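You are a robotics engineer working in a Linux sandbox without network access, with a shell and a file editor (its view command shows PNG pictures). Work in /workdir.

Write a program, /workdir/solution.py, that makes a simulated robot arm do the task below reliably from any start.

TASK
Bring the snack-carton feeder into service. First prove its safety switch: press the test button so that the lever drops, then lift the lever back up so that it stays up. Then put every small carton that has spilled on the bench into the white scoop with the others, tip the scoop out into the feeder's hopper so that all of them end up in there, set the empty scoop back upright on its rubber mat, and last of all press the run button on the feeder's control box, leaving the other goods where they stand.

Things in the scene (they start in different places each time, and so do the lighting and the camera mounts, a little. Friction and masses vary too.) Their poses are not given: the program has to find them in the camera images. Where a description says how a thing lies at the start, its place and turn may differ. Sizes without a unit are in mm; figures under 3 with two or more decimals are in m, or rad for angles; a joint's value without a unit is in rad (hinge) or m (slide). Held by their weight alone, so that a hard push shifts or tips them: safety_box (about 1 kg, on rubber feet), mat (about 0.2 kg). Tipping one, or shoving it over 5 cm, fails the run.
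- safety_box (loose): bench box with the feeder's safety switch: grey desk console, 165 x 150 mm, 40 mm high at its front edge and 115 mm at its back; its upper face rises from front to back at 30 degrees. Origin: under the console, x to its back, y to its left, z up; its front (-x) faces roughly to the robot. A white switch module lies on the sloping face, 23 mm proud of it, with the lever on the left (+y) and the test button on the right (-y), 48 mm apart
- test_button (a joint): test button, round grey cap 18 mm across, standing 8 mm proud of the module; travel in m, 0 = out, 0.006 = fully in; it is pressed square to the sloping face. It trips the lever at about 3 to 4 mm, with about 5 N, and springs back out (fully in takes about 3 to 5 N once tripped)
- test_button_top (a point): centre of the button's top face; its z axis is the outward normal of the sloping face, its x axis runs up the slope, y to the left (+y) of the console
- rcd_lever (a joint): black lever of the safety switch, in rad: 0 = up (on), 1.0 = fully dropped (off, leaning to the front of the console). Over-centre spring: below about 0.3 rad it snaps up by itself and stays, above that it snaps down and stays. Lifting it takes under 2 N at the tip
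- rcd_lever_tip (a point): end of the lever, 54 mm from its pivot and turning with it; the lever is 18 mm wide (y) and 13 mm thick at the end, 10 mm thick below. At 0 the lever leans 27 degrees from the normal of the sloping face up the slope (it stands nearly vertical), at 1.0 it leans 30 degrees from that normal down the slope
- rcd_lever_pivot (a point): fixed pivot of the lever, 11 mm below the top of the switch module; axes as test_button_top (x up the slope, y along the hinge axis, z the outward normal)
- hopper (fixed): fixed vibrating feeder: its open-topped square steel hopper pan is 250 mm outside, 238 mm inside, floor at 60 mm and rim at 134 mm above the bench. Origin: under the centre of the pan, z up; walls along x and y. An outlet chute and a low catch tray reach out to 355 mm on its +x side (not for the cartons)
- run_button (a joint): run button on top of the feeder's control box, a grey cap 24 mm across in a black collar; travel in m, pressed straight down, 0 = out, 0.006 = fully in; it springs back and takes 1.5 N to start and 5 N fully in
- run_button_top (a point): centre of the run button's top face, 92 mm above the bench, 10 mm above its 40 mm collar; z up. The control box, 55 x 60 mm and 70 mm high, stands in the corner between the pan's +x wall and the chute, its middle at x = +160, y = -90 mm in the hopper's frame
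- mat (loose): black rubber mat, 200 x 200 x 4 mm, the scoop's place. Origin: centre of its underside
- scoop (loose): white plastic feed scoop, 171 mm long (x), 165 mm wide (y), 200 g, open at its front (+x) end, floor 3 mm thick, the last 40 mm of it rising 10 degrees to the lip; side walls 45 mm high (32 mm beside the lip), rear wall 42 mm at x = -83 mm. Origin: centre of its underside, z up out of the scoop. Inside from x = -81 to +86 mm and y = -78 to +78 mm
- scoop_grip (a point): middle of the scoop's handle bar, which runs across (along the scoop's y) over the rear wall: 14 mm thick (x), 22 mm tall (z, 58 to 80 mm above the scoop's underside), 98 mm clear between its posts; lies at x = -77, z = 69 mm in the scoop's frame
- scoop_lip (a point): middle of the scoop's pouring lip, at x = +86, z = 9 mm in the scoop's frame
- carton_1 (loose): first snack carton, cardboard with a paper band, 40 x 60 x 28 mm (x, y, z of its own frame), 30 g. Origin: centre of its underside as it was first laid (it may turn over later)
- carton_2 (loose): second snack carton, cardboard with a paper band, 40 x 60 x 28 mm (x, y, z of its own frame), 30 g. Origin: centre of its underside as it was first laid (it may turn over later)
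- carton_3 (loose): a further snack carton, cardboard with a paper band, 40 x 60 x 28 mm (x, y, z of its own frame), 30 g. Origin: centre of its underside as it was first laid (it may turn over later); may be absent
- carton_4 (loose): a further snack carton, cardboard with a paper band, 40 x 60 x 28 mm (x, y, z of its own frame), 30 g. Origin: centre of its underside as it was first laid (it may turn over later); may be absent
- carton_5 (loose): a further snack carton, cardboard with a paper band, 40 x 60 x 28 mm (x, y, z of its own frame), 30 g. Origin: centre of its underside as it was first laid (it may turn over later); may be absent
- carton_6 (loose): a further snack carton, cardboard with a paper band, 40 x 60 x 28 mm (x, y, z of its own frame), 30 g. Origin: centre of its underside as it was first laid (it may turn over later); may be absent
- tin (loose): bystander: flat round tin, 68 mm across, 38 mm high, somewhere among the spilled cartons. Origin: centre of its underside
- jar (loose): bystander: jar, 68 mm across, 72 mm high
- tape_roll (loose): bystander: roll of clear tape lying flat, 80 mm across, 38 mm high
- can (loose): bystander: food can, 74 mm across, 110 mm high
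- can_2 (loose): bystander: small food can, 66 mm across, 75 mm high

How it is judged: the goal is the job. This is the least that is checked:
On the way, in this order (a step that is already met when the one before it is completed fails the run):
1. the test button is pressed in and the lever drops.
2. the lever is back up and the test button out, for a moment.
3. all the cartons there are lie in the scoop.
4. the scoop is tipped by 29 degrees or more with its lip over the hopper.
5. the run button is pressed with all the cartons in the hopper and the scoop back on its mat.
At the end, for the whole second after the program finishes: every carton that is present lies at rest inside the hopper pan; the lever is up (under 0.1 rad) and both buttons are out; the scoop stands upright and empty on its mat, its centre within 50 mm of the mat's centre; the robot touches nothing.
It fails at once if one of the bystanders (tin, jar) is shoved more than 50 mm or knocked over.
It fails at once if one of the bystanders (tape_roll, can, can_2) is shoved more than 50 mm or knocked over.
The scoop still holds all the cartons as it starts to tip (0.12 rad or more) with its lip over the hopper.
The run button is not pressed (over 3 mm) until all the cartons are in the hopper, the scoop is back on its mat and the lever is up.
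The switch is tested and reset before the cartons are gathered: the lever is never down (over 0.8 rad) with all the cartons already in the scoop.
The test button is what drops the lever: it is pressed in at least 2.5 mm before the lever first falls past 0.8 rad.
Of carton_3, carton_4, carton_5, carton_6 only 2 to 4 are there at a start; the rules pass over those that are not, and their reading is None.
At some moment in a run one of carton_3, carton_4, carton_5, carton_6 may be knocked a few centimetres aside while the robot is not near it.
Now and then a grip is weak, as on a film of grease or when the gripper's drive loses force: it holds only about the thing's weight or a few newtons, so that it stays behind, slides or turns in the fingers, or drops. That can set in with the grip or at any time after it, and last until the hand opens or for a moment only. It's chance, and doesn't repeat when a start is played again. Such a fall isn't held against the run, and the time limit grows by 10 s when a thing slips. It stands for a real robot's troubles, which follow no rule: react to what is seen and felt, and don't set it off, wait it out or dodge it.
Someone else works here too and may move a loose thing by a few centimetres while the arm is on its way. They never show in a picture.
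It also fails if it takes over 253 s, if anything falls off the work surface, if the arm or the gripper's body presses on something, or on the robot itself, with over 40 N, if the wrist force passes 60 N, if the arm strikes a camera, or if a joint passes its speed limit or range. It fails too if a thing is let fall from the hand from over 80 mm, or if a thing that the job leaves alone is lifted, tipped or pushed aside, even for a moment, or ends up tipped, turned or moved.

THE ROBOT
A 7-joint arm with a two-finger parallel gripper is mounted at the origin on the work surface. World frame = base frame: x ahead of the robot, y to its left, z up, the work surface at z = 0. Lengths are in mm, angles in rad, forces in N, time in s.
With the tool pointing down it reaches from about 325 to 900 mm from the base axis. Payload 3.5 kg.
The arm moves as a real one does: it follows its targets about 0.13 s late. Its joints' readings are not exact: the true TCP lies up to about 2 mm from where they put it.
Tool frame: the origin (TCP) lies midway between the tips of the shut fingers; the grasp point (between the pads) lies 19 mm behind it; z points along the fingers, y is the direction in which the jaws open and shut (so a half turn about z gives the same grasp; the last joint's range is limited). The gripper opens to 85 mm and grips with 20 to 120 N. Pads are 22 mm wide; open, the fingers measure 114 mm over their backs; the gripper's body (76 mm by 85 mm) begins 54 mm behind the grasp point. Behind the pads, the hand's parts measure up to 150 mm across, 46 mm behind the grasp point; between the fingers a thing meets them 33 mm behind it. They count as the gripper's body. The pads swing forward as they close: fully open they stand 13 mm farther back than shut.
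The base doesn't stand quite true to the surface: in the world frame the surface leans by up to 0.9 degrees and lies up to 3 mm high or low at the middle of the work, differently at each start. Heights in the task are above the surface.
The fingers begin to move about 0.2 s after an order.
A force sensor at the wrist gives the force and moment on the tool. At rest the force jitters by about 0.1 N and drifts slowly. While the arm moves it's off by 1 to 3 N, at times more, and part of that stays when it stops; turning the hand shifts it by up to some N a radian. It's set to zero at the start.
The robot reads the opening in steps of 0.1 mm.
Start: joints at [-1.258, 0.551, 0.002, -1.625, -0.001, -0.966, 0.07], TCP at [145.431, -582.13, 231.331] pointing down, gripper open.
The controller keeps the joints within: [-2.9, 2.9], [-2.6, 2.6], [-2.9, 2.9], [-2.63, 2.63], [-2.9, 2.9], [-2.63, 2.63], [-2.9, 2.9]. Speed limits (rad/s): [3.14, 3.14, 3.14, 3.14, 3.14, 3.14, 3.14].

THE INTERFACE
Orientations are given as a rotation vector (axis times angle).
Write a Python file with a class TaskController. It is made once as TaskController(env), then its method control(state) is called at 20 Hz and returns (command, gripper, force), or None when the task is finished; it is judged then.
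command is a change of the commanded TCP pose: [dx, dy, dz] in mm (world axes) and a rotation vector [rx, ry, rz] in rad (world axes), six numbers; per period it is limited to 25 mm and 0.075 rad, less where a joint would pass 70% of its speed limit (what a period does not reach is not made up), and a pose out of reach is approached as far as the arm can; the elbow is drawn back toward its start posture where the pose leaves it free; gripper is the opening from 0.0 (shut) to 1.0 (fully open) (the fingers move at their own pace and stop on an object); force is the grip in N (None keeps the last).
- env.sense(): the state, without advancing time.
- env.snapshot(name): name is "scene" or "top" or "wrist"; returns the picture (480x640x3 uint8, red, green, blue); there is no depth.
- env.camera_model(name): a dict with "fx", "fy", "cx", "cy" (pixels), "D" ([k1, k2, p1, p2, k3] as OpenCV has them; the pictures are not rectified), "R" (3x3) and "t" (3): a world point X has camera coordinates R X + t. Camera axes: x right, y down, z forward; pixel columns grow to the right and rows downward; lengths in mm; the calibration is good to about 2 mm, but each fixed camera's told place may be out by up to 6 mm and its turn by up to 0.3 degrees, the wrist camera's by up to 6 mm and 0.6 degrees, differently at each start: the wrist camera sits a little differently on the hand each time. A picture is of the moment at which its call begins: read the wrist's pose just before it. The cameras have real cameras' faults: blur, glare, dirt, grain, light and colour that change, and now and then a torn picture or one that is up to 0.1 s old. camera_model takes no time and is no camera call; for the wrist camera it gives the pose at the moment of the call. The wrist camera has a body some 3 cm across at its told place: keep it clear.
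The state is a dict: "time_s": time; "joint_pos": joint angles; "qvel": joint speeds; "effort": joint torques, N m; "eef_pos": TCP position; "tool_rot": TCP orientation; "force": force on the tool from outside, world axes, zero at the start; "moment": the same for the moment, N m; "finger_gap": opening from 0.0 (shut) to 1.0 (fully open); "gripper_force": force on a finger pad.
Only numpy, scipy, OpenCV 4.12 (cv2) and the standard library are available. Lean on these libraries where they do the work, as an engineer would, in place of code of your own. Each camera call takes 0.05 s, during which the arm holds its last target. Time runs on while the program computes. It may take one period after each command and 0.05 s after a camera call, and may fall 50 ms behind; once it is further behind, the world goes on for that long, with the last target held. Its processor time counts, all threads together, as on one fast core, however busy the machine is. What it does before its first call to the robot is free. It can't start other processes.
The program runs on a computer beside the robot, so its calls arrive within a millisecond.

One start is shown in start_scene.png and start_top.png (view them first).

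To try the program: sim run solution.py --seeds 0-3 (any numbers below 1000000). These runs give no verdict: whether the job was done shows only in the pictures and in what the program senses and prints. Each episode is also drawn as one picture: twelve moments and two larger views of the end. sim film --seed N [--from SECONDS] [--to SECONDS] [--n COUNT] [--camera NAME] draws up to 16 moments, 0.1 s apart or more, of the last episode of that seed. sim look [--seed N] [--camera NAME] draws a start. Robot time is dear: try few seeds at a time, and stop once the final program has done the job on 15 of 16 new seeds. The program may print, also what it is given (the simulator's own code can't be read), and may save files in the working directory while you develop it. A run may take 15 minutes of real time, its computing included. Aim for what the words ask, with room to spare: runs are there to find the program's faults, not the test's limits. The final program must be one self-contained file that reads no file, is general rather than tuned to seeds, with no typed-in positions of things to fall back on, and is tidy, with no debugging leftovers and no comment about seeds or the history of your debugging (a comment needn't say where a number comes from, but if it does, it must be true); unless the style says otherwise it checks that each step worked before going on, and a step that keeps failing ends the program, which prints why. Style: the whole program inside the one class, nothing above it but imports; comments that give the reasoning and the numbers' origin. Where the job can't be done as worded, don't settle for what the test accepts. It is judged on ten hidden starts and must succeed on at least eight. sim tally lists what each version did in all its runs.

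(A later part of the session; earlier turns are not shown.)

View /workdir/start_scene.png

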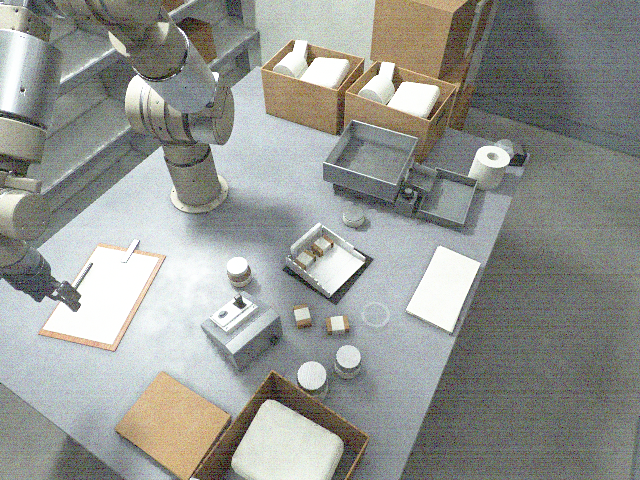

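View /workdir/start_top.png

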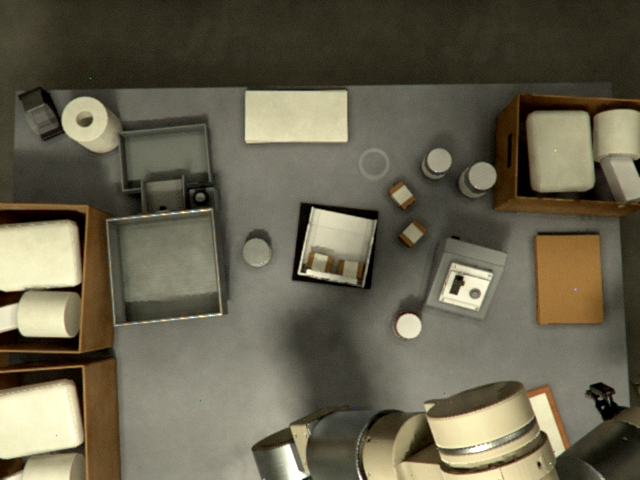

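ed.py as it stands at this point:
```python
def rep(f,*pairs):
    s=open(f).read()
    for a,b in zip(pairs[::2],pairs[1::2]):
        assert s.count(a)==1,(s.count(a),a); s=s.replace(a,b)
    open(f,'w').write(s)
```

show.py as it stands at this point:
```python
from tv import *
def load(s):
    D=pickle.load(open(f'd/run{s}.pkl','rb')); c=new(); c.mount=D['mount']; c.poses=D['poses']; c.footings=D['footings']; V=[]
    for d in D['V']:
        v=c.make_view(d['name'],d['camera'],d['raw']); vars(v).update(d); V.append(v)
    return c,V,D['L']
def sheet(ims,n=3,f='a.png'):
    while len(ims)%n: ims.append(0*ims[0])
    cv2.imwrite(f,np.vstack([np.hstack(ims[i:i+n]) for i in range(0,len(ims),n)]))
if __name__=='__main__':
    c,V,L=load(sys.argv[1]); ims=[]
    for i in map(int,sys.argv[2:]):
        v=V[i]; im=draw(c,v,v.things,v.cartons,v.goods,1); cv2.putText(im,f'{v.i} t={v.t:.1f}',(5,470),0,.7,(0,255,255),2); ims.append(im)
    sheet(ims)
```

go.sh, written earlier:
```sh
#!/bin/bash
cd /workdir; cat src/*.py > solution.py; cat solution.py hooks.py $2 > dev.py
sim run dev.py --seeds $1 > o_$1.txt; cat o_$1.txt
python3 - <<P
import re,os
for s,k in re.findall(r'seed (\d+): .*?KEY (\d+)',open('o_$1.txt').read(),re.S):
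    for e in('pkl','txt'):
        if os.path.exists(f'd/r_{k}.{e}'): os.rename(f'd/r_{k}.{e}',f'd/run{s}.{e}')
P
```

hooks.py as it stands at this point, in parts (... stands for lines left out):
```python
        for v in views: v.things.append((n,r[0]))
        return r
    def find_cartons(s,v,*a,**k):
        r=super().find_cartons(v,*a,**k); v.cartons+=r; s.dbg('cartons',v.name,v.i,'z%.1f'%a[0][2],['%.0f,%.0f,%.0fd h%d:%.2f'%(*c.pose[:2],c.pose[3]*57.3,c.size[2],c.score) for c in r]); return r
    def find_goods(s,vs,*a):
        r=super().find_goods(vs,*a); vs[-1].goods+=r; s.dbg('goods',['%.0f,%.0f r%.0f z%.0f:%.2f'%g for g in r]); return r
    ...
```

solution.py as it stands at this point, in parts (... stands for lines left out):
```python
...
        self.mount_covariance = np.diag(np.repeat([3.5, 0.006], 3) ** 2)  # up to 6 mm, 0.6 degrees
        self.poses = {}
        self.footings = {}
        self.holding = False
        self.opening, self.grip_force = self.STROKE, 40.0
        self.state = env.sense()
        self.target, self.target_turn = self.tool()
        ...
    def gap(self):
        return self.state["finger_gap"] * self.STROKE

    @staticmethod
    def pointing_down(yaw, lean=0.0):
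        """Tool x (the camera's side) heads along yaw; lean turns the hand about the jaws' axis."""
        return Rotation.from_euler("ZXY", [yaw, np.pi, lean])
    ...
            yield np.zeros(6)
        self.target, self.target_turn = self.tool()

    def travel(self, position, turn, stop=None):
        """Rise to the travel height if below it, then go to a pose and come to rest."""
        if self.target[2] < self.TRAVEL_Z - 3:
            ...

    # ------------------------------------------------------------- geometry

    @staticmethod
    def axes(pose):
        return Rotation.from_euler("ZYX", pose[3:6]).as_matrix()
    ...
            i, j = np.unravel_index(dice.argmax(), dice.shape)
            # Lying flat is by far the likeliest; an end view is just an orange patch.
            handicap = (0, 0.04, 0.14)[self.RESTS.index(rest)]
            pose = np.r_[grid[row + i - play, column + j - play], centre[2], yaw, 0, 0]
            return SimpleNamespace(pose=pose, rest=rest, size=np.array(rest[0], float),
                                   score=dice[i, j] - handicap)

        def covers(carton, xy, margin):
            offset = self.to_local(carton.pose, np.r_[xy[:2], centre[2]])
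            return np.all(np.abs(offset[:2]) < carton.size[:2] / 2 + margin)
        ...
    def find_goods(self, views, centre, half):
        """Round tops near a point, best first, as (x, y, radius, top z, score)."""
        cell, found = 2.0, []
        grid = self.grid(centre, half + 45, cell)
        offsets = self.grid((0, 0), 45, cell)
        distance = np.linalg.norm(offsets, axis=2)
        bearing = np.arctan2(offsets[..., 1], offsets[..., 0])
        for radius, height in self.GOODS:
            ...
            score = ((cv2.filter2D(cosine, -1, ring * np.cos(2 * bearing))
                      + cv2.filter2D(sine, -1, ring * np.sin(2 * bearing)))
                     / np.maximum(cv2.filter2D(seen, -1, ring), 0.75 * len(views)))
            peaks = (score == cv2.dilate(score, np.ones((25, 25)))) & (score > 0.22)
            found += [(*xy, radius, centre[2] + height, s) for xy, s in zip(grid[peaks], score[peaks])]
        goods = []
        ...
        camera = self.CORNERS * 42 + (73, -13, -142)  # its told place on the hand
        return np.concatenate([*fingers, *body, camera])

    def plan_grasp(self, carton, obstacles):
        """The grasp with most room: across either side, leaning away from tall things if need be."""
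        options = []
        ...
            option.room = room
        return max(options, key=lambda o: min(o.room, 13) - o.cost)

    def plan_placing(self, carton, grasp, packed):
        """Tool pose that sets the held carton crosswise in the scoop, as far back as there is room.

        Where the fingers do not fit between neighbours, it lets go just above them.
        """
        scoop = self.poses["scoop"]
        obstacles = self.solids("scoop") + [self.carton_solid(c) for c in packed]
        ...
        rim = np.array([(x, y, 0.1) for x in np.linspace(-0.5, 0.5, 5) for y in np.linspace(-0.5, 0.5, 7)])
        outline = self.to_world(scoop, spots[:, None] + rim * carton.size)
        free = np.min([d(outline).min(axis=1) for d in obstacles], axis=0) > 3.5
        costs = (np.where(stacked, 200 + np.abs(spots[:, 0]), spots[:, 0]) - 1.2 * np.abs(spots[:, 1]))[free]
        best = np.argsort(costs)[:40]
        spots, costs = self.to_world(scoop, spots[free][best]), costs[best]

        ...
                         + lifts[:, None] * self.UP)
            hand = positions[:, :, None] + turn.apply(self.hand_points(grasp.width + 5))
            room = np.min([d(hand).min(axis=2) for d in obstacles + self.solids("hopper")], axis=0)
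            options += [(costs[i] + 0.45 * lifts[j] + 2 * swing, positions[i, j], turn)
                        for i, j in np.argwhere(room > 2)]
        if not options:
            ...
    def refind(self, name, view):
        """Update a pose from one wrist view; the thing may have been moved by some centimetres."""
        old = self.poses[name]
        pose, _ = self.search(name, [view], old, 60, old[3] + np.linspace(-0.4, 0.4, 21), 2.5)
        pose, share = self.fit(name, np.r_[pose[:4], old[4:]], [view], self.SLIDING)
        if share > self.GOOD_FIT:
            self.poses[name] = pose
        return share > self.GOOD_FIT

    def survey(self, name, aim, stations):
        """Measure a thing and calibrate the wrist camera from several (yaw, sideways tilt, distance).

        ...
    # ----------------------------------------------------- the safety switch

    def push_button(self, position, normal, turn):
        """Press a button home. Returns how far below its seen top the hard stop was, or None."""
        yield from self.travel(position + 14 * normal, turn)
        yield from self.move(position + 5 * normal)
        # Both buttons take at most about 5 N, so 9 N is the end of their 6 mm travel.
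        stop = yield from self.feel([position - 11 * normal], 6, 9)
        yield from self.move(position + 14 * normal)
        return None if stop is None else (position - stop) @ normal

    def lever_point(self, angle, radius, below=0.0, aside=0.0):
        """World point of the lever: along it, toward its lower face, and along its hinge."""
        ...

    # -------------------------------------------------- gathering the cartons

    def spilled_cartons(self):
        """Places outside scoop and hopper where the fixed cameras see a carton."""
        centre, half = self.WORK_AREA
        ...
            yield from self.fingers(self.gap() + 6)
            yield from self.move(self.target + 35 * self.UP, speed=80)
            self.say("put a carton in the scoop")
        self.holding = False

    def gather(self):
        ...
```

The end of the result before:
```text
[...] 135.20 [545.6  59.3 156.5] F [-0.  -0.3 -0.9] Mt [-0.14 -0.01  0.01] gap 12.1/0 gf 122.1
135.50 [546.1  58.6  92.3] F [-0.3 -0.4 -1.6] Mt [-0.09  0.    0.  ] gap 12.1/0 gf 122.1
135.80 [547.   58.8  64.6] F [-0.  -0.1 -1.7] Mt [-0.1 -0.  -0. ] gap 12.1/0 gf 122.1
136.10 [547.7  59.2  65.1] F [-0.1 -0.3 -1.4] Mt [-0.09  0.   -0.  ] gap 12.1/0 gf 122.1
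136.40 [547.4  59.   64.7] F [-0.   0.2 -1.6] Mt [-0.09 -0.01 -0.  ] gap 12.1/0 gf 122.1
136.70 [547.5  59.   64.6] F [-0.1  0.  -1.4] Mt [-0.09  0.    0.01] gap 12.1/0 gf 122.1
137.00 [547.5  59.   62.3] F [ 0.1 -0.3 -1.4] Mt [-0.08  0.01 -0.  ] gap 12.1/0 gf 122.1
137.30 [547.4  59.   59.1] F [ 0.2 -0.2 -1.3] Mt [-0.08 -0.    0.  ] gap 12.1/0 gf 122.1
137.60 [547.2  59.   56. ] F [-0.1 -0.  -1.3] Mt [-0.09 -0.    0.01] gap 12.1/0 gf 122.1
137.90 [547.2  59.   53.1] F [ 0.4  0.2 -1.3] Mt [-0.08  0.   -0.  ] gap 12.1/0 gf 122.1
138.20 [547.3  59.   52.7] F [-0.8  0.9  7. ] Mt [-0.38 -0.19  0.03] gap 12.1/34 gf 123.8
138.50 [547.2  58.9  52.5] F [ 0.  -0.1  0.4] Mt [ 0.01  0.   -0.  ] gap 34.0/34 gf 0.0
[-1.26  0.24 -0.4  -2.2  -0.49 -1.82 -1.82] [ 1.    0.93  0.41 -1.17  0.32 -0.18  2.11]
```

```bash
cd /workdir; python3 - <<'E'
from ed import rep
s=open('src/3vision.py').read()
a=s.index("        def covers(carton");b=s.index("    GOODS =")
s=s[:a]+'''        def best_match(row, column):
            best = max((match(row, column, rest, yaw) for rest in self.RESTS
                        for yaw in np.arange(12) * np.pi / 12), key=lambda c: c.score)
            return max((match(row, column, best.rest, best.pose[3] + turn)
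                        for turn in np.linspace(-0.15, 0.15, 11)), key=lambda c: c.score)

        # Touching cartons merge into one patch, so take the best, wipe it out and look again.
        cartons, matches = [], {}
        while True:
            _, _, stats, centroids = cv2.connectedComponentsWithStats((mask > 0.5).astype(np.uint8))
            seeds = [(row, column) for area, (column, row) in zip(stats[1:, 4], centroids[1:].astype(int))
                     if 200 < area * cell ** 2 < 9000
                     and pad <= row < mask.shape[0] - pad and pad <= column < mask.shape[1] - pad]
            matches = {seed: matches.get(seed) or best_match(*seed) for seed in seeds}
            best = max(matches.values(), key=lambda c: c.score, default=None)
            if best is None or best.score < least:
                return cartons
            cartons.append(best)
            mask[best.window] *= 1 - cv2.erode(best.outline, np.ones((3, 3)))
            matches = {seed: c for seed, c in matches.items()
                       if np.linalg.norm(c.pose[:2] - best.pose[:2]) > 90}

'''+s[b:]
open('src/3vision.py','w').write(s)
rep('src/3vision.py','''                                   score=dice[i, j] - handicap)''','''                                   score=dice[i, j] - handicap, outline=whole, window=window)''',
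'''            pose = np.r_[grid[row + i - play, column + j - play], centre[2], yaw, 0, 0]
''','''            row, column = row + i - play, column + j - play
            window = np.s_[row - radius:row + radius + 1, column - radius:column + radius + 1]
            pose = np.r_[grid[row, column], centre[2], yaw, 0, 0]
''',"        grid = self.grid(centre, half + 45, cell)\n","        grid = self.grid(centre, half + 45, cell)\n        near = np.linalg.norm(grid - centre[:2], axis=2) < half\n",
"peaks = (score == cv2.dilate(score, np.ones((25, 25)))) & (score > 0.22)","peaks = near & (score == cv2.dilate(score, np.ones((25, 25)))) & (score > 0.22)")
rep('src/1motion.py',"def travel(self, position, turn, stop=None):","def travel(self, position, turn):",
"        self.holding = False\n","        self.false_alarms = []  # places where the wrist camera found no carton\n        self.holding = False  # a carton is in the fingers\n        self.tipped = False  # the scoop has been tipped over the hopper\n        self.scoop_grasp = None  # the tool's place and yaw in the scoop's frame\n")
rep('src/4plan.py',"def plan_placing(self, carton, grasp, packed):","def plan_placing(self, carton, grasp, packed, tight):",
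'''        Where the fingers do not fit between neighbours, it lets go just above them.
''','''        Where the fingers do not fit between neighbours, it lets go just above them, a
        drop of about 20. That is preferred (tight) when another row must fit in front.
''',"costs[i] + 0.45 * lifts[j]","costs[i] + (0.4 if tight else 0.9) * lifts[j]",
'''        costs = (np.where(stacked, 200 + np.abs(spots[:, 0]), spots[:, 0]) - 1.2 * np.abs(spots[:, 1]))[free]
''','''        x, y, _ = spots.T
        costs = np.where(stacked, 250 + np.abs(x), x + 2 * np.maximum(x - 52, 0))  # shy of the lip
        costs = (costs - 1.2 * np.abs(y))[free]  # close to a side wall, so that two fit abreast
''')
s=open('src/5task.py').read()
s=s[:s.index("    def spilled_cartons")]+'''    def spilled_cartons(self, views):
        """Poses of the cartons that the fixed cameras see outside scoop and hopper."""
        centre, half = self.WORK_AREA
        centre = np.r_[centre[:2], self.bench_z(centre)]
        top, scene = (self.find_cartons(view, centre, half) for view in views)
        spilled = []
        for cartons, others in ((top, scene), (scene, top)):
            for carton in cartons:
                place = carton.pose[:3]
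                second = max((o.score for o in others if np.linalg.norm(o.pose[:3] - place) < 14), default=0)
                # Cartons score over 0.8 and clutter seldom over 0.75. A poor match needs both
                # cameras, and only two good ones outweigh the wrist camera's finding nothing.
                doubted = any(np.linalg.norm(p - place) < 25 for p in self.false_alarms)
                believed = min(carton.score, second) > 0.78 if doubted else carton.score > 0.78 or second > 0
                if (believed and not self.inside("scoop", place, 86) and not self.inside("hopper", place, 125)
                        and all(np.linalg.norm(p[:3] - place) > 25 for p in spilled)):
                    spilled.append(carton.pose)
        return spilled

    def study_carton(self, rough):
        """Measure the carton near a rough pose and its neighbours. Returns (carton, grasp) or None."""
        place = np.r_[rough[:2], self.bench_z(rough)]
        # Two views, 90 apart along the picture's wide side, tell how tall the neighbours are.
        turn = self.pointing_down(self.nearest_yaw(place, rough[3], np.pi))
        aside = turn.apply([0, 90, 0])
        aside *= np.copysign(1, aside @ (self.target - place))
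        views = [(yield from self.look(place + aside, 470, turn)), (yield from self.look(place, 420, turn))]
        for name in ("console", "scoop"):
            self.update_if_moved(name, views[0])
        for view in reversed(views):
            cartons = self.find_cartons(view, place, 140)
            loose = [c for c in cartons if c.score > 0.72 and not self.inside("scoop", c.pose, 86)
                     and not self.inside("hopper", c.pose, 125) and np.linalg.norm(c.pose[:3] - place) < 100]
            if loose:
                break
        else:
            self.false_alarms.append(place)
            return None
        carton = min(loose, key=lambda c: np.linalg.norm(c.pose[:3] - place))
        others = self.solids("console", "hopper", "scoop", "mat")
        others += [self.carton_solid(c) for c in cartons if c is not carton]
        # A round outline centred on or beside a known thing is that thing's own edge.
        known = others + [self.carton_solid(carton)]
        others += [self.round_solid(good) for good in self.find_goods(views, carton.pose, 140)
                   if min(d(np.r_[good[:2], place[2] + 4]) for d in known) > 24]
        grasp = self.plan_grasp(carton, others)
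        if grasp.room < 1:
            self.say("no room for the fingers at this carton yet")
            return None
        return carton, grasp

    def grasp_carton(self, carton, grasp):
        """Carry out a planned grasp and lift. Returns whether the carton came along."""
        # A last look from just above, between the fingers, in case it was moved meanwhile.
        inward = grasp.turn.apply([0, 0, 1])
        yield from self.travel(grasp.position - 130 * inward, grasp.turn)
        view = self.picture("wrist")
        view.last_row = 370  # the palm begins here (measured)
        if not any(np.linalg.norm(c.pose[:3] - carton.pose[:3]) < 7
                   and abs(self.wrap(c.pose[3] - carton.pose[3], np.pi)) < 0.2
                   for c in self.find_cartons(view, carton.pose, 45)):
            self.say("the carton is not where it was")
            return False

        self.opening = grasp.opening
        yield from self.move(grasp.position - 34 * inward, speed=130)
        yield from self.settle()
        if (yield from self.feel([grasp.position], 40, 7)) is not None:
            self.say("the fingers met something on the way down")
        else:
            yield from self.fingers(0, 30)
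            self.holding = abs(self.gap() - grasp.width) < 6 and self.grip_is_firm()
            if not self.holding:
                self.say("no firm grip on the carton")
                yield from self.fingers(grasp.opening)
        yield from self.move(grasp.position - 130 * inward, speed=170)
        return self.still_holding()

    def still_holding(self):
        if self.holding and self.gap() < 20:  # a carton's least size is 28
            self.say("the carton slipped out of the fingers")
            self.holding = False
        return self.holding

    def look_at_scoop(self, yaw):
        """Measure the scoop again, from higher up if it is not found. Returns the cartons in it."""
        turn = self.pointing_down(yaw)
        for distance in (340, 410, 490):
            aim = self.poses["scoop"][:3] - turn.apply([25 * self.holding, 0, 0])  # see past a held carton
            view = yield from self.look(aim, distance, turn)
            if self.refind("scoop", view):
                cartons = self.find_cartons(view, self.poses["scoop"][:3] + 4 * self.UP, 110, 0.5)
                return [c for c in cartons if self.inside("scoop", c.pose, (90, 74))]
        raise self.Failure("lost sight of the scoop")

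    def deliver(self, carton, grasp, tight):
        """Put the held carton in the scoop, or in the hopper if it strayed during the pour."""
        if self.tipped:
            hopper = self.poses["hopper"]
            # Just over a second layer of cartons; the hand's wide parts stay above the rim.
            position = self.to_world(hopper, (0, 0, 125))
            turn = self.pointing_down(self.nearest_yaw(hopper, hopper[3], np.pi / 2))
        else:
            scoop = self.poses["scoop"]
            yaw = self.nearest_yaw(scoop, grasp.yaw + scoop[3] - carton.pose[3], np.pi)
            packed = yield from self.look_at_scoop(yaw)
            if not self.still_holding():
                return
            position, turn = self.plan_placing(carton, grasp, packed, tight)
        yield from self.travel(position + 28 * self.UP, turn)
        if self.still_holding():
            yield from self.feel([position + 1.5 * self.UP], 30, 5)
        if self.still_holding():
            yield from self.fingers(self.gap() + 6)
            yield from self.move(self.target + 35 * self.UP, speed=80)
            self.holding = False
            self.say(f"put a carton in the {'hopper' if self.tipped else 'scoop'}")

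    def gather(self):
        """Pick up cartons until the fixed cameras, with the arm out of their way, see no more."""
        for _ in range(5):
            yield from self.park()
            views = self.fixed_views()
            self.follow("scoop", views)
            self.follow("mat", views)
            spilled = self.spilled_cartons(views)
            if not spilled:
                return
            for index, rough in enumerate(spilled):
                for _ in range(2):
                    self.opening = self.STROKE
                    plan = yield from self.study_carton(rough)
                    if plan is None:
                        break
                    if (yield from self.grasp_carton(*plan)):
                        yield from self.deliver(*plan, tight=len(spilled) - index > 2)
                        break
                    rough = plan[0].pose
        raise self.Failure("a carton is still on the bench")

    # ------------------------------------------------------------- the scoop

    def hand_for(self, scoop):
        """Tool pose that holds the scoop at this pose."""
        place, yaw = self.scoop_grasp
        return self.to_world(scoop, place), Rotation.from_matrix(self.axes(scoop)) * self.pointing_down(yaw)

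    def scoop_is_loose(self):
        """The grip has gone weak, or the 14 mm handle (it reads 12) has turned in it or left it."""
        return not self.grip_is_firm() or abs(self.gap() - 13) > 4

    def scoop_is_gone(self):
        return self.gap() < 7

    def take_scoop(self, heading):
        """Grip the handle from above, the way round that lets the wrist turn the scoop to heading."""
        for along in (0, 0, 25, -25):  # a carton may lie in the way of the middle
            scoop = self.poses["scoop"]
            side = min((-np.pi / 2, np.pi / 2), key=lambda s: max(
                abs(self.wrist_turn(scoop, yaw + s)) for yaw in (scoop[3], heading)))
            self.scoop_grasp = (-77, along, 69 - 19), side  # the pads' middle on the handle's middle
            self.opening = 32
            yield from self.look_at_scoop(scoop[3] + side)
            position, turn = self.hand_for(self.poses["scoop"])
            above = position - turn.apply([0, 0, 38])
            yield from self.travel(above, turn)
            if (yield from self.feel([position], 35, 7)) is None:
                yield from self.fingers(0, 120)  # the load levers 0.3 N m against the pads
                if not self.scoop_is_loose():
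                    return
                yield from self.fingers(32)
            self.say("no firm grip on the scoop")
            yield from self.move(above, speed=80)
        raise self.Failure("cannot grip the scoop")

    def carry_scoop(self, poses, stop, speed=170, spin=0.8):
        for pose in poses:
            if not (yield from self.move(*self.hand_for(pose), speed, spin, stop)):
                return False
        return True

    def raised(self, pose):
        """Over a pose, 20 above the hopper's rim, leaning back a little to keep the load in."""
        return np.r_[pose[:2], self.poses["hopper"][2] + 158, pose[3], -0.05, 0]

    def on_mat(self):
        """The scoop's place: on the middle of the mat and square to it, its handle toward the robot."""
        mat = self.poses["mat"]
        outward = np.arctan2(mat[1], mat[0])
        return np.r_[mat[:3] + 4 * self.UP, outward + self.wrap(mat[3] - outward, np.pi / 2), 0, 0]

    def set_scoop_down(self, pose, droop=0.0):
        """Lower the scoop until it bears and let go.

        If it droops from the fingers, the handle comes down on an arc about the
        lip's place, so that the lip lands there and the scoop unfolds flat.
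        """
        position, turn = self.hand_for(pose)
        handle = np.array([-77, 0, 69]) - self.SCOOP_LIP
        path = [position + self.axes(pose) @ (Rotation.from_euler("y", angle).apply(handle) - handle)
                for angle in np.linspace(droop, 0, 8)] if droop else [position + 22 * self.UP]
        yield from self.move(np.r_[path[0][:2], max(self.target[2], path[0][2])], turn, 170, 0.8)
        yield from self.move(path[0], speed=150, stop=self.scoop_is_gone)
        yield from self.settle()
        if not self.scoop_is_gone():
            yield from self.feel([*path, position - 7 * self.UP], 40 if droop else 16, 6)
        kept = not self.scoop_is_gone()
        yield from self.fingers(32)
        yield from self.move(self.target + 45 * self.UP, speed=80)
        return kept

    def free_place(self):
        """Where to put the scoop after a spill: on the mat, or the nearest clear bench beside it."""
        views = self.fixed_views()
        self.follow("mat", views)
        home = self.on_mat()
        obstacles = self.solids("console", "hopper")
        obstacles += [self.carton_solid(c) for view in views + [self.picture("wrist")]
                      for c in self.find_cartons(view, home, 300, 0.7)]
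        obstacles += [self.round_solid(g) for g in self.find_goods(views, home, 330) if g[4] > 0.35]
        floor = np.c_[self.grid((0, 0), 86, 21.5).reshape(-1, 2), np.full(81, 20)]
        poses = [home + (x, y, 0, turn, 0, 0) for x, y in self.grid((0, 0), 200, 20).reshape(-1, 2)
                 for turn in (0, -0.5, 0.5) if 430 < np.hypot(home[0] + x, home[1] + y) < 680]
        points = np.array([self.to_world(pose, floor) for pose in poses])
        room = np.min([d(points).min(axis=1) for d in obstacles], axis=0)
        return poses[np.argmax(np.minimum(room, 20) - 0.03 * np.linalg.norm(poses - home, axis=1))]

    def rescue_scoop(self):
        """The grip on the scoop has failed: put it down if it is still held, and find it again."""
        self.say("the scoop is slipping")
        start = self.poses["scoop"]
        if self.scoop_is_gone():
            yield from self.fingers(32)
        elif np.linalg.norm(self.tool()[0] - self.hand_for(start)[0]) < 60:
            yield from self.set_scoop_down(start)  # its lip is still on the ground
        else:
            # Hanging from its handle the scoop reaches 175 down; that must clear the hopper's rim.
            yaw = self.yaw_and_tilt(self.target, self.target_turn)[0]
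            yield from self.move(np.r_[self.target[:2], 310], speed=120)
            yield from self.move(self.target, self.pointing_down(yaw))
            yield from self.settle()
            if not self.scoop_is_gone():
                self.poses["scoop"] = self.free_place()
                yield from self.set_scoop_down(self.poses["scoop"], droop=1.0)
        yield from self.find_fallen_scoop()

    def find_fallen_scoop(self):
        self.opening = self.STROKE
        yield from self.park()
        self.locate("scoop", self.fixed_views())
        yield from self.survey("scoop", (0, 0, 0), [(0, 0.15, 400), (0, -0.15, 340)])

    def return_scoop(self, via):
        home = self.on_mat()
        if ((yield from self.carry_scoop([via, self.raised(home)], self.scoop_is_loose))
                and (yield from self.set_scoop_down(home))):
            self.poses["scoop"] = home
        else:
            yield from self.rescue_scoop()

    def pour(self):
        """Tip the scoop out over the hopper's wall that faces the mat, and put it back."""
        hopper = self.poses["hopper"]
        toward = hopper[:2] - self.poses["mat"][:2]
        # Along the hopper's y axis: its +x side has the chute, its -x side is too near the robot.
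        heading = hopper[3] + np.copysign(np.pi / 2, toward @ self.axes(hopper)[:2, 1])

        def lip_at(tilt, ahead, height):
            pose = np.r_[0, 0, 0, heading, tilt, 0]
            lip = hopper[:3] + (ahead * np.cos(heading), ahead * np.sin(heading), height)
            return np.r_[lip - self.to_world(pose, self.SCOOP_LIP), pose[3:]]

        def upset():
            return self.scoop_is_gone() or np.linalg.norm(self.state["force"]) > 15

        # The lip sinks into the pan as the tilt lifts the floor off the rim (always 20 clear),
        # so the cartons fall only 60; then it draws back and up, clear of the heap.
        way_there = [self.raised(self.poses["scoop"]), lip_at(-0.05, -20, 172)]
        tipping = [lip_at(0.3, -20, 140), lip_at(0.6, -20, 120), lip_at(0.9, -40, 120), lip_at(1.05, -55, 145)]
        yield from self.take_scoop(heading)
        way_there[0] = self.raised(self.poses["scoop"])
        if (yield from self.carry_scoop(way_there, self.scoop_is_loose)):
            self.tipped = True
            if (yield from self.carry_scoop(tipping, upset, 80, 0.35)):
                yield from self.wait(0.3)
                self.follow("mat", self.fixed_views())
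                self.say("tipped the scoop out")
                yield from self.return_scoop(lip_at(0, -55, 175))
                return
        yield from self.rescue_scoop()

    # --------------------------------------------------------------- the job

    def load_hopper(self):
        """Do whatever is still undone until the bench is clear and the empty scoop is on its mat."""
        loaded = True
        for _ in range(5):
            yield from self.gather()
            if loaded:
                yield from self.pour()
            elif np.linalg.norm(self.poses["scoop"][:2] - self.poses["mat"][:2]) > 22:
                self.say("the scoop is off the middle of its mat")
                yield from self.take_scoop(self.on_mat()[3])
                yield from self.return_scoop(self.raised(self.poses["scoop"]))
            else:
                return
            if self.tipped:
                scoop = self.poses["scoop"]
                left = yield from self.look_at_scoop(self.nearest_yaw(scoop, scoop[3], np.pi / 2))
                loaded = any(c.score > 0.7 for c in left)
        raise self.Failure("cannot get the scoop emptied and back on its mat")

    def start_feeder(self):
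        hopper = self.poses["hopper"]
        view = yield from self.park()
        cartons = self.find_cartons(view, hopper[:3] + 60 * self.UP, 125, 0.5)
        if not cartons:
            raise self.Failure("the cartons are not in the hopper")
        self.say(f"bench and scoop are clear; about {len(cartons)} cartons show in the hopper")
        # Jaws along the pan's wall: the fingers are narrow enough that way for the 35 beside it.
        self.opening = 0
        turn = self.pointing_down(self.nearest_yaw(hopper, hopper[3], np.pi))
        for _ in range(3):
            view = yield from self.look(self.to_world(hopper, self.RUN_BUTTON), 240, turn)
            pose, share = self.fit("cap", hopper, [view], np.array([4, 4, 0, 0, 0, 0]))
            button = self.to_world(pose if share > self.GOOD_FIT else hopper, self.RUN_BUTTON)
            stroke = yield from self.push_button(button, self.UP, turn)
            if stroke > 3.5:
                yield from self.move(np.r_[self.target[:2], self.TRAVEL_Z])
                yield from self.settle()
                self.say(f"pressed the run button {stroke:.1f} mm in")
                return
        raise self.Failure("the run button does not go in")

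    def run(self):
        self.opening = 0
        first_views = self.fixed_views()
        for name in ("console", "scoop", "hopper"):
            self.locate(name, first_views)
        yield from self.prove_switch()

        self.opening = self.STROKE
        yield from self.survey("scoop", (0, 0, 0), [(0, 0.15, 400), (0, -0.15, 340)])
        self.poses["mat"] = self.poses["scoop"] - (0, 0, 4, 0, 0, 0)
        yield from self.survey("hopper", (50, 0, 134), [(0, -0.25, 420), (0, 0, 400)])
        self.align_fixed_cameras(first_views)
        yield from self.load_hopper()
        yield from self.start_feeder()
'''
s=s.replace('''        way_there = [self.raised(self.poses["scoop"]), lip_at(-0.05, -20, 172)]
        tipping''','''        tipping''').replace('''        way_there[0] = self.raised(self.poses["scoop"])
''','''        way_there = [self.raised(self.poses["scoop"]), lip_at(-0.05, -20, 172)]
''')
open('src/5task.py','w').write(s)
rep('src/5task.py','''    def survey(self''','''    def update_if_moved(self, name, view):
        """Find a thing again if a wrist view should show it but does not, at its known pose."""
        model, pose = self.models[name], self.poses[name]
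        shown = self.in_view(view, self.project(view, self.to_world(pose, model[:, :3]))).mean()
        if shown > 0.7 and self.share(model, pose, view) < 0.4:
            self.refind(name, view)

    def follow(self, name, views):
        """Update a pose from the fixed cameras if they see that the thing has been moved."""
        old = self.poses[name]
        pose, score = self.search(name, views, old, 100, old[3] + np.linspace(-0.5, 0.5, 25), 2)
        if score > 0.35 and (np.linalg.norm(pose[:2] - old[:2]) > 5 or abs(pose[3] - old[3]) > 0.06):
            self.poses[name] = pose

    def survey(self''',
'''        """Press a button home. Returns how far below its seen top the hard stop was, or None."""
        yield from self.travel(position + 14 * normal, turn)
        yield from self.move(position + 5 * normal)
        # Both buttons take at most about 5 N, so 9 N is the end of their 6 mm travel.
        stop = yield from self.feel([position - 11 * normal], 6, 9)
        yield from self.move(position + 14 * normal)
        return None if stop is None else (position - stop) @ normal
''','''        """Press a button home. Returns the stroke felt, from the first touch to the hard stop."""
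        yield from self.travel(position + 14 * normal, turn)
        yield from self.move(position + 7 * normal)
        yield from self.wait(0.2)
        rest = yield from self.mean_force()
        untouched = deepest = self.tool()[0]
        # Both buttons take at most about 5 N, so 9 N is the end of their 6 mm travel.
        for command in self.feel([position - 11 * normal], 7, 9):
            yield command
            deepest = self.tool()[0]
            if (self.state["force"] - rest) @ normal < 0.8:
                untouched = deepest
        yield from self.move(position + 14 * normal)
        return (untouched - deepest) @ normal
''','pose, _ = self.search(name, [view], old, 60,','pose, _ = self.search(name, [view], old, 80,')
rep('src/1motion.py','''    @staticmethod
    def pointing_down''','''    def grip_is_firm(self):
        return self.state["gripper_force"] > self.grip_force / 2

    @staticmethod
    def pointing_down''')
rep('hooks.py',"    def plan_grasp(","""    def search(s,n,vs,*a,**k):
        r=super().search(n,vs,*a,**k)
        if len(vs)>1 and vs[0].name!='wrist' and not k: s.dbg('search',n,[v.i for v in vs],r[0][:4],'%.2f'%r[1]); [v.things.append((n,r[0])) for v in vs]
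        return r
    def plan_grasp(""")
E
cat src/*.py > solution.py; python3 - <<'E'
from show import *
c,V,L=load(1)
for i,z in [(21,6),(25,6),(32,6),(36,6),(45,6),(46,57)]:
    t=time.process_time();p=np.r_[c.poses['hopper' if z>9 else 'scoop'][:2],z];r=c.find_cartons(V[i],p,110,.5); print(i,'%.2f'%(time.process_time()-t),['%.0f,%.0f,%.0fd h%d:%.2f'%(*k.pose[:2],k.pose[3]*57.3,k.size[2],k.score) for k in r])
for i in (13,34,43): print(c.search('mat',V[i:i+2],c.poses['scoop']-[0,0,4,0,0,0],100,np.linspace(-.5,.5,25),2))
for v in V:
  if v.name=='wrist':
    e=c.eye(v); r=[k for k in c.find_cartons(v,np.r_[e[:2],0],400,.66) if not c.inside('scoop',k.pose,90)]
    print(v.i,['%.0f,%.0f h%d:%.2f'%(*k.pose[:2],k.size[2],k.score) for k in r])
    if v.i>12: break
E
./go.sh 9 ; cat d/run9.txt
```

```text
21 0.63 ['574,96,-5d h28:0.94', '576,20,-3d h28:0.94']
25 0.68 ['577,20,-3d h28:0.94', '616,98,0d h28:0.93', '574,96,-5d h28:0.93']
32 1.34 ['621,11,167d h28:0.90', '576,20,-5d h28:0.92', '616,98,0d h28:0.90', '573,96,-3d h28:0.91']
36 1.11 ['621,11,167d h28:0.93', '576,20,-5d h28:0.93', '625,96,-3d h28:0.89', '574,96,-5d h28:0.91', '661,93,-3d h40:0.88']
45 0.14 []
46 0.97 ['471,386,70d h28:0.89', '501,436,78d h40:0.86', '398,371,78d h28:0.86', '402,410,81d h40:0.81', '416,443,88d h28:0.80']
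(array([625.33,  57.6 ,  -1.6 ,  -0.04,   0.  ,   0.  ]), np.float32(0.78735316))
(array([625.33,  59.6 ,  -1.6 ,  -0.04,   0.  ,   0.  ]), np.float32(0.800799))
(array([623.33,  57.6 ,  -1.6 ,   0.  ,   0.  ,   0.  ]), np.float32(0.8686568))
2 ['631,-456 h60:0.73', '681,-459 h60:0.73', '627,-490 h60:0.74']
3 ['561,-204 h28:0.93', '654,-126 h28:0.91']
4 []
5 ['744,-436 h28:0.76']
6 ['741,-435 h28:0.77']
7 ['562,-204 h28:0.94', '652,-131 h28:0.90']
8 ['561,-205 h28:0.94', '653,-128 h28:0.91']
9 ['559,-200 h28:0.94', '652,-125 h28:0.92']
10 ['653,-123 h28:0.93', '561,-198 h28:0.93']
11 ['424,102 h28:0.91']
12 ['424,101 h28:0.92', '308,664 h28:0.70']
15 ['655,-125 h28:0.95', '560,-201 h28:0.92', '296,-323 h28:0.66']
seed 9: ran (157.09 s, 25.44 s of it while the program computed)
  peaks (forces smoothed over 0.04 s; joint_speed as a share of its limit): {'wrist_N': 24.44, 'joint_speed': 0.52}; upsets: ['carton_4 was moved 22 mm at 23.3 s', 'carton_6 knocked at 36.5 s']
  printed:
    KEY 05416739
     18.3 s: the test button dropped the lever
     28.1 s: the lever is back up
     57.9 s: put a carton in the scoop
     78.6 s: put a carton in the scoop
     98.1 s: tipped the scoop out
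    121.5 s: no room for the fingers at this carton yet
    147.2 s: bench and scoop are clear; about 4 cartons show in the hopper
    155.6 s: pressed the run button 6.4 mm in
seed 9 drawn, picture: /workdir/pics/film_18_9.png
1 run
  0.0   search console [0, 1] [ 364.  -332.     0.    -0.5] 0.76
  0.0   search scoop [0, 1] [540.   -8.    0.    0.1] 0.70
  0.0   search hopper [0, 1] [440.   324.     0.     0.04] 0.41
  4.9   fit console [2] [ 359.23 -336.89    0.59] [-28.93   0.02  -0.01] share 0.83
  7.3   fit console [3] [ 360.63 -340.21    0.74] [-28.94   0.02  -0.  ] share 0.92
 10.0   fit console [4] [ 364.98 -339.55    0.89] [-29.28   0.04   0.  ] share 0.83
 10.0   fit console [2, 3, 4] [ 361.44 -336.97    0.61] [-29.1    0.5    0.11] share 0.85 [ 2.67  1.83 -1.73  0.19  0.1  -0.01]
 11.7   fit console [5] [ 360.89 -336.87    0.47] [-29.06   0.5    0.11] share 0.91
 16.6   feel [-2.1  1.1  3.4] maxF 13.8
 18.3   fit console [6] [ 360.62 -336.82    0.33] [-28.9    0.5    0.11] share 0.85
 18.3   SAY the test button dropped the lever
 21.0   fit console [7] [ 360.85 -337.21    0.2 ] [-28.84   0.49   0.12] share 0.86
 26.3   feel None maxF 1.5
 28.1   fit console [8] [ 360.79 -337.17    0.02] [-29.11   0.48   0.12] share 0.94
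 28.1   SAY the lever is back up
 30.2   fit scoop [9] [540.55 -10.49   0.73] [ 4.47 -0.01  0.  ] share 0.91
 31.7   fit scoop [10] [539.73 -10.81   1.63] [ 4.54 -0.03 -0.01] share 0.98
 31.7   fit scoop [9, 10] [539.72 -10.73   2.43] [ 4.48  0.21 -0.09] share 0.99 [ 2.47  3.45 -2.41  0.48  0.14  0.02]
 34.3   fit hopper [11] [441.26 320.28  -1.36] [2.9  0.01 0.03] share 0.75
 35.5   fit hopper [12] [441.27 320.03  -2.36] [2.68 0.01 0.03] share 0.85
 35.5   fit hopper [11, 12] [441.63 319.46  -6.1 ] [ 2.49  0.44 -0.06] share 0.96 [ 2.25  3.01 -1.83  0.42  0.19  0.01]
 37.2   search scoop [14, 15] [539.72 -10.73   2.43   0.12] 0.70
 37.2   search mat [14, 15] [537.72  -6.73  -1.57  -0.01] 0.81
 37.2   cartons top 14 z-2.0 ['422,-180,0d h28:0.86', '665,-222,5d h28:0.86', '490,25,0d h40:0.82', '495,-52,2d h28:0.81', '255,512,93d h60:0.72', '335,470,13d h28:0.72', '365,180,90d h40:0.68', '378,432,90d h60:0.67', '400,538,68d h28:0.67', '205,538,90d h28:0.65']
 37.2   cartons scene 15 z-2.0 ['668,-222,7d h28:0.90', '422,-180,5d h28:0.90', '362,195,97d h28:0.88', '482,30,0d h28:0.88', '490,-48,3d h28:0.70', '702,-410,22d h28:0.66']
 43.3   cartons wrist 17 z-0.6 ['424,-180,2d h28:0.95', '498,-54,5d h40:0.78']
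 43.3   goods ['294,-150 r34 z37:0.64', '492,-68 r34 z37:0.37', '422,-176 r34 z37:0.34', '486,-72 r34 z73:0.31', '422,-174 r34 z73:0.31']
 43.3   grasp [ 424.   -180.      6.53] yaw 1.60 lean 0.00 w 40 open 60 room 34.2
 46.9   cartons wrist 18 z-0.6 ['422,-180,3d h28:0.94']
 50.0   feel None maxF 0.7
 50.5   fingers (0, 30) gap 39.1
 52.9   fit scoop [19] [539.76 -10.92   2.6 ] [ 4.5   0.21 -0.09] share 0.91
 52.9   cartons wrist 19 z6.6 ['484,25,0d h28:0.85', '498,-53,3d h40:0.84']
 52.9   place [ 6.97 41.99 10.12]
 57.0   feel None maxF 1.1
 57.4   fingers (45.115925058548,) gap 45.1
 57.9   SAY put a carton in the scoop
 62.8   cartons wrist 21 z0.1 ['668,-221,7d h28:0.95']
 62.8   goods ['762,-263 r34 z38:0.62', '750,-253 r34 z74:0.58', '590,-293 r34 z38:0.41', '586,-289 r40 z38:0.39', '666,-233 r34 z38:0.35']
 62.8   grasp [ 668.46 -224.83    9.89] yaw 4.83 lean 0.45 w 40 open 60 room 13.3
 66.3   cartons wrist 22 z0.1 ['666,-221,7d h28:0.95']
 69.4   feel None maxF 0.8
 70.0   fingers (0, 30) gap 39.0
 73.2   fit scoop [23] [539.63 -10.72   2.6 ] [ 4.48  0.2  -0.09] share 0.94
 73.2   cartons wrist 23 z6.6 ['543,31,3d h28:0.94', '486,25,2d h28:0.94', '493,-51,5d h28:0.91']
 73.2   place [  9.97 -45.88  12.8 ]
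 77.7   feel [ 0.04 -0.19  0.54] maxF 7.9
 78.2   fingers (44.96662763466042,) gap 44.9
 78.6   SAY put a carton in the scoop
 81.9   search scoop [25, 26] [539.63 -10.72   2.6    0.08] 0.71
 81.9   search mat [25, 26] [537.72  -6.73  -1.57  -0.01] 0.81
 81.9   cartons top 25 z-2.0 ['552,-52,5d h28:0.85', '542,32,2d h28:0.85', '495,-52,2d h28:0.80', '488,25,0d h28:0.79', '365,180,90d h40:0.70', '365,570,88d h60:0.68', '330,515,88d h60:0.71', '330,555,0d h60:0.69', '285,538,88d h28:0.69', '318,602,90d h28:0.66', '272,555,88d h28:0.66', '840,-518,45d h28:0.65', '820,-500,17d h28:0.65', '240,565,147d h40:0.63']
 81.9   cartons scene 26 z-2.0 ['362,195,97d h28:0.88', '482,30,0d h28:0.87', '542,38,0d h28:0.86', '490,-48,3d h28:0.69']
 87.0   fit scoop [27] [539.78 -10.64   2.72] [ 4.59  0.2  -0.09] share 0.96
 87.0   cartons wrist 27 z6.7 ['553,-51,3d h28:0.94', '543,31,3d h28:0.90', '486,25,2d h28:0.87', '492,-53,5d h28:0.86']
 91.2   feel None maxF 0.6
 91.7   fingers (0, 120) gap 12.2
 98.1   search mat [28, 29] [535.72  -4.73  -1.57  -0.01] 0.88
 98.1   SAY tipped the scoop out
105.5   feel [0.14 0.1  7.03] maxF 28.1
106.1   fingers (32,) gap 31.9
108.8   fit scoop [30] [538.93  -7.21   2.59] [-0.6  -0.   -0.01] share 0.90
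108.8   cartons wrist 30 z6.6 []
110.5   search scoop [32, 33] [538.93  -7.21   2.59  -0.01] 0.76
110.5   search mat [32, 33] [535.72  -6.73  -1.57  -0.01] 0.80
110.5   cartons top 32 z-2.0 ['478,368,108d h28:0.80', '402,365,110d h28:0.77', '495,435,68d h28:0.73', '362,182,95d h40:0.72', '252,512,99d h60:0.71', '390,415,96d h28:0.69', '350,545,160d h28:0.68', '315,550,90d h60:0.66', '312,590,90d h28:0.71', '365,578,-2d h60:0.65', '658,-515,150d h28:0.64', '725,-530,2d h28:0.63', '772,-532,2d h28:0.63']
110.5   cartons scene 33 z-2.0 ['362,195,97d h28:0.89', '448,422,108d h28:0.87', '372,418,105d h28:0.85', '462,485,73d h40:0.85', '352,478,95d h28:0.77']
115.8   cartons wrist 35 z-3.8 []
115.8   cartons wrist 34 z-3.8 []
121.5   cartons wrist 37 z-6.4 ['372,374,92d h28:0.71', '368,556,-3d h28:0.69', '492,395,77d h40:0.63']
121.5   cartons wrist 36 z-6.4 ['386,538,0d h28:0.78', '344,539,0d h28:0.77', '430,536,0d h28:0.73', '395,347,105d h28:0.71', '509,392,77d h40:0.67']
121.5   goods ['476,576 r37 z104:0.29', '384,476 r40 z32:0.27', '380,478 r34 z68:0.26', '376,476 r34 z32:0.25', '458,474 r34 z32:0.22']
121.5   grasp [429.5  537.33   1.46] yaw 1.57 lean 0.15 w 40 open 52 room -10.5
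121.5   SAY no room for the fingers at this carton yet
124.7   search scoop [39, 40] [538.93  -5.21   2.59  -0.01] 0.75
124.7   search mat [39, 40] [535.72  -4.73  -1.57  -0.01] 0.80
124.7   cartons top 39 z-2.0 ['392,542,13d h28:0.76', '400,375,117d h28:0.74', '365,182,90d h40:0.72', '330,592,113d h28:0.70', '305,458,90d h60:0.69', '338,455,5d h28:0.69', '428,568,23d h28:0.68', '468,588,25d h28:0.68', '545,540,69d h60:0.67', '555,562,65d h28:0.77', '578,502,63d h60:0.69', '615,535,65d h60:0.68', '528,412,43d h60:0.66', '422,478,152d h60:0.64', '505,352,90d h60:0.64', '462,370,88d h60:0.64', '305,440,15d h40:0.62']
124.7   cartons scene 40 z-2.0 ['362,195,97d h28:0.89', '448,422,108d h28:0.87', '372,418,105d h28:0.85', '462,485,73d h40:0.84', '352,478,95d h28:0.77']
130.3   cartons wrist 42 z-6.4 ['372,374,95d h28:0.71', '492,395,77d h40:0.64']
130.3   cartons wrist 41 z-6.4 ['464,338,110d h28:0.74', '354,380,93d h28:0.73', '478,404,73d h40:0.72', '473,545,0d h28:0.64', '346,552,3d h28:0.66', '420,356,112d h60:0.64', '532,524,0d h60:0.63']
134.1   search scoop [44, 45] [538.93  -5.21   2.59  -0.01] 0.75
134.1   search mat [44, 45] [535.72  -4.73  -1.57  -0.01] 0.80
134.1   cartons top 44 z-2.0 ['422,562,30d h28:0.76', '400,375,117d h28:0.72', '365,185,95d h40:0.71', '490,355,90d h60:0.68', '335,592,120d h28:0.68', '388,548,12d h28:0.79', '490,365,82d h40:0.68', '332,432,90d h60:0.67', '335,425,93d h40:0.73', '302,455,96d h60:0.70', '335,472,0d h60:0.68', '465,420,13d h28:0.63']
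134.1   cartons scene 45 z-2.0 ['362,195,97d h28:0.88', '448,422,108d h28:0.87', '370,422,105d h28:0.85', '462,485,73d h40:0.85', '350,482,95d h28:0.73', '698,-400,2d h28:0.65', '632,-395,2d h28:0.66']
141.1   cartons wrist 47 z-7.0 ['497,492,-2d h60:0.65', '329,504,-2d h60:0.70', '446,460,-2d h28:0.64', '402,462,-2d h28:0.64']
141.1   cartons wrist 46 z-7.0 ['500,405,72d h40:0.71', '515,543,-3d h28:0.64']
143.9   search scoop [49, 50] [538.93  -5.21   2.59  -0.01] 0.75
143.9   search mat [49, 50] [535.72  -4.73  -1.57  -0.01] 0.81
143.9   cartons top 49 z-2.0 ['478,368,108d h28:0.80', '255,512,90d h60:0.73', '402,365,103d h28:0.70', '495,435,68d h28:0.68', '365,182,95d h40:0.68', '610,582,162d h28:0.66', '205,542,85d h28:0.65']
143.9   cartons scene 50 z-2.0 ['362,192,97d h28:0.88', '448,422,108d h28:0.87', '372,418,105d h28:0.85', '462,485,73d h40:0.85', '352,478,95d h28:0.77', '705,-408,15d h28:0.66']
147.2   cartons wrist 51 z53.9 ['473,357,108d h28:0.92', '401,352,108d h28:0.92', '388,396,100d h40:0.87', '488,415,72d h40:0.87']
147.2   SAY bench and scoop are clear; about 4 cartons show in the hopper
150.0   fit cap [52] [442.89 318.65  -6.1 ] [ 2.49  0.44 -0.06] share 0.81
154.4   feel [-0.07 -0.05  7.91] maxF 9.3
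155.6   SAY pressed the run button 6.4 mm in
```

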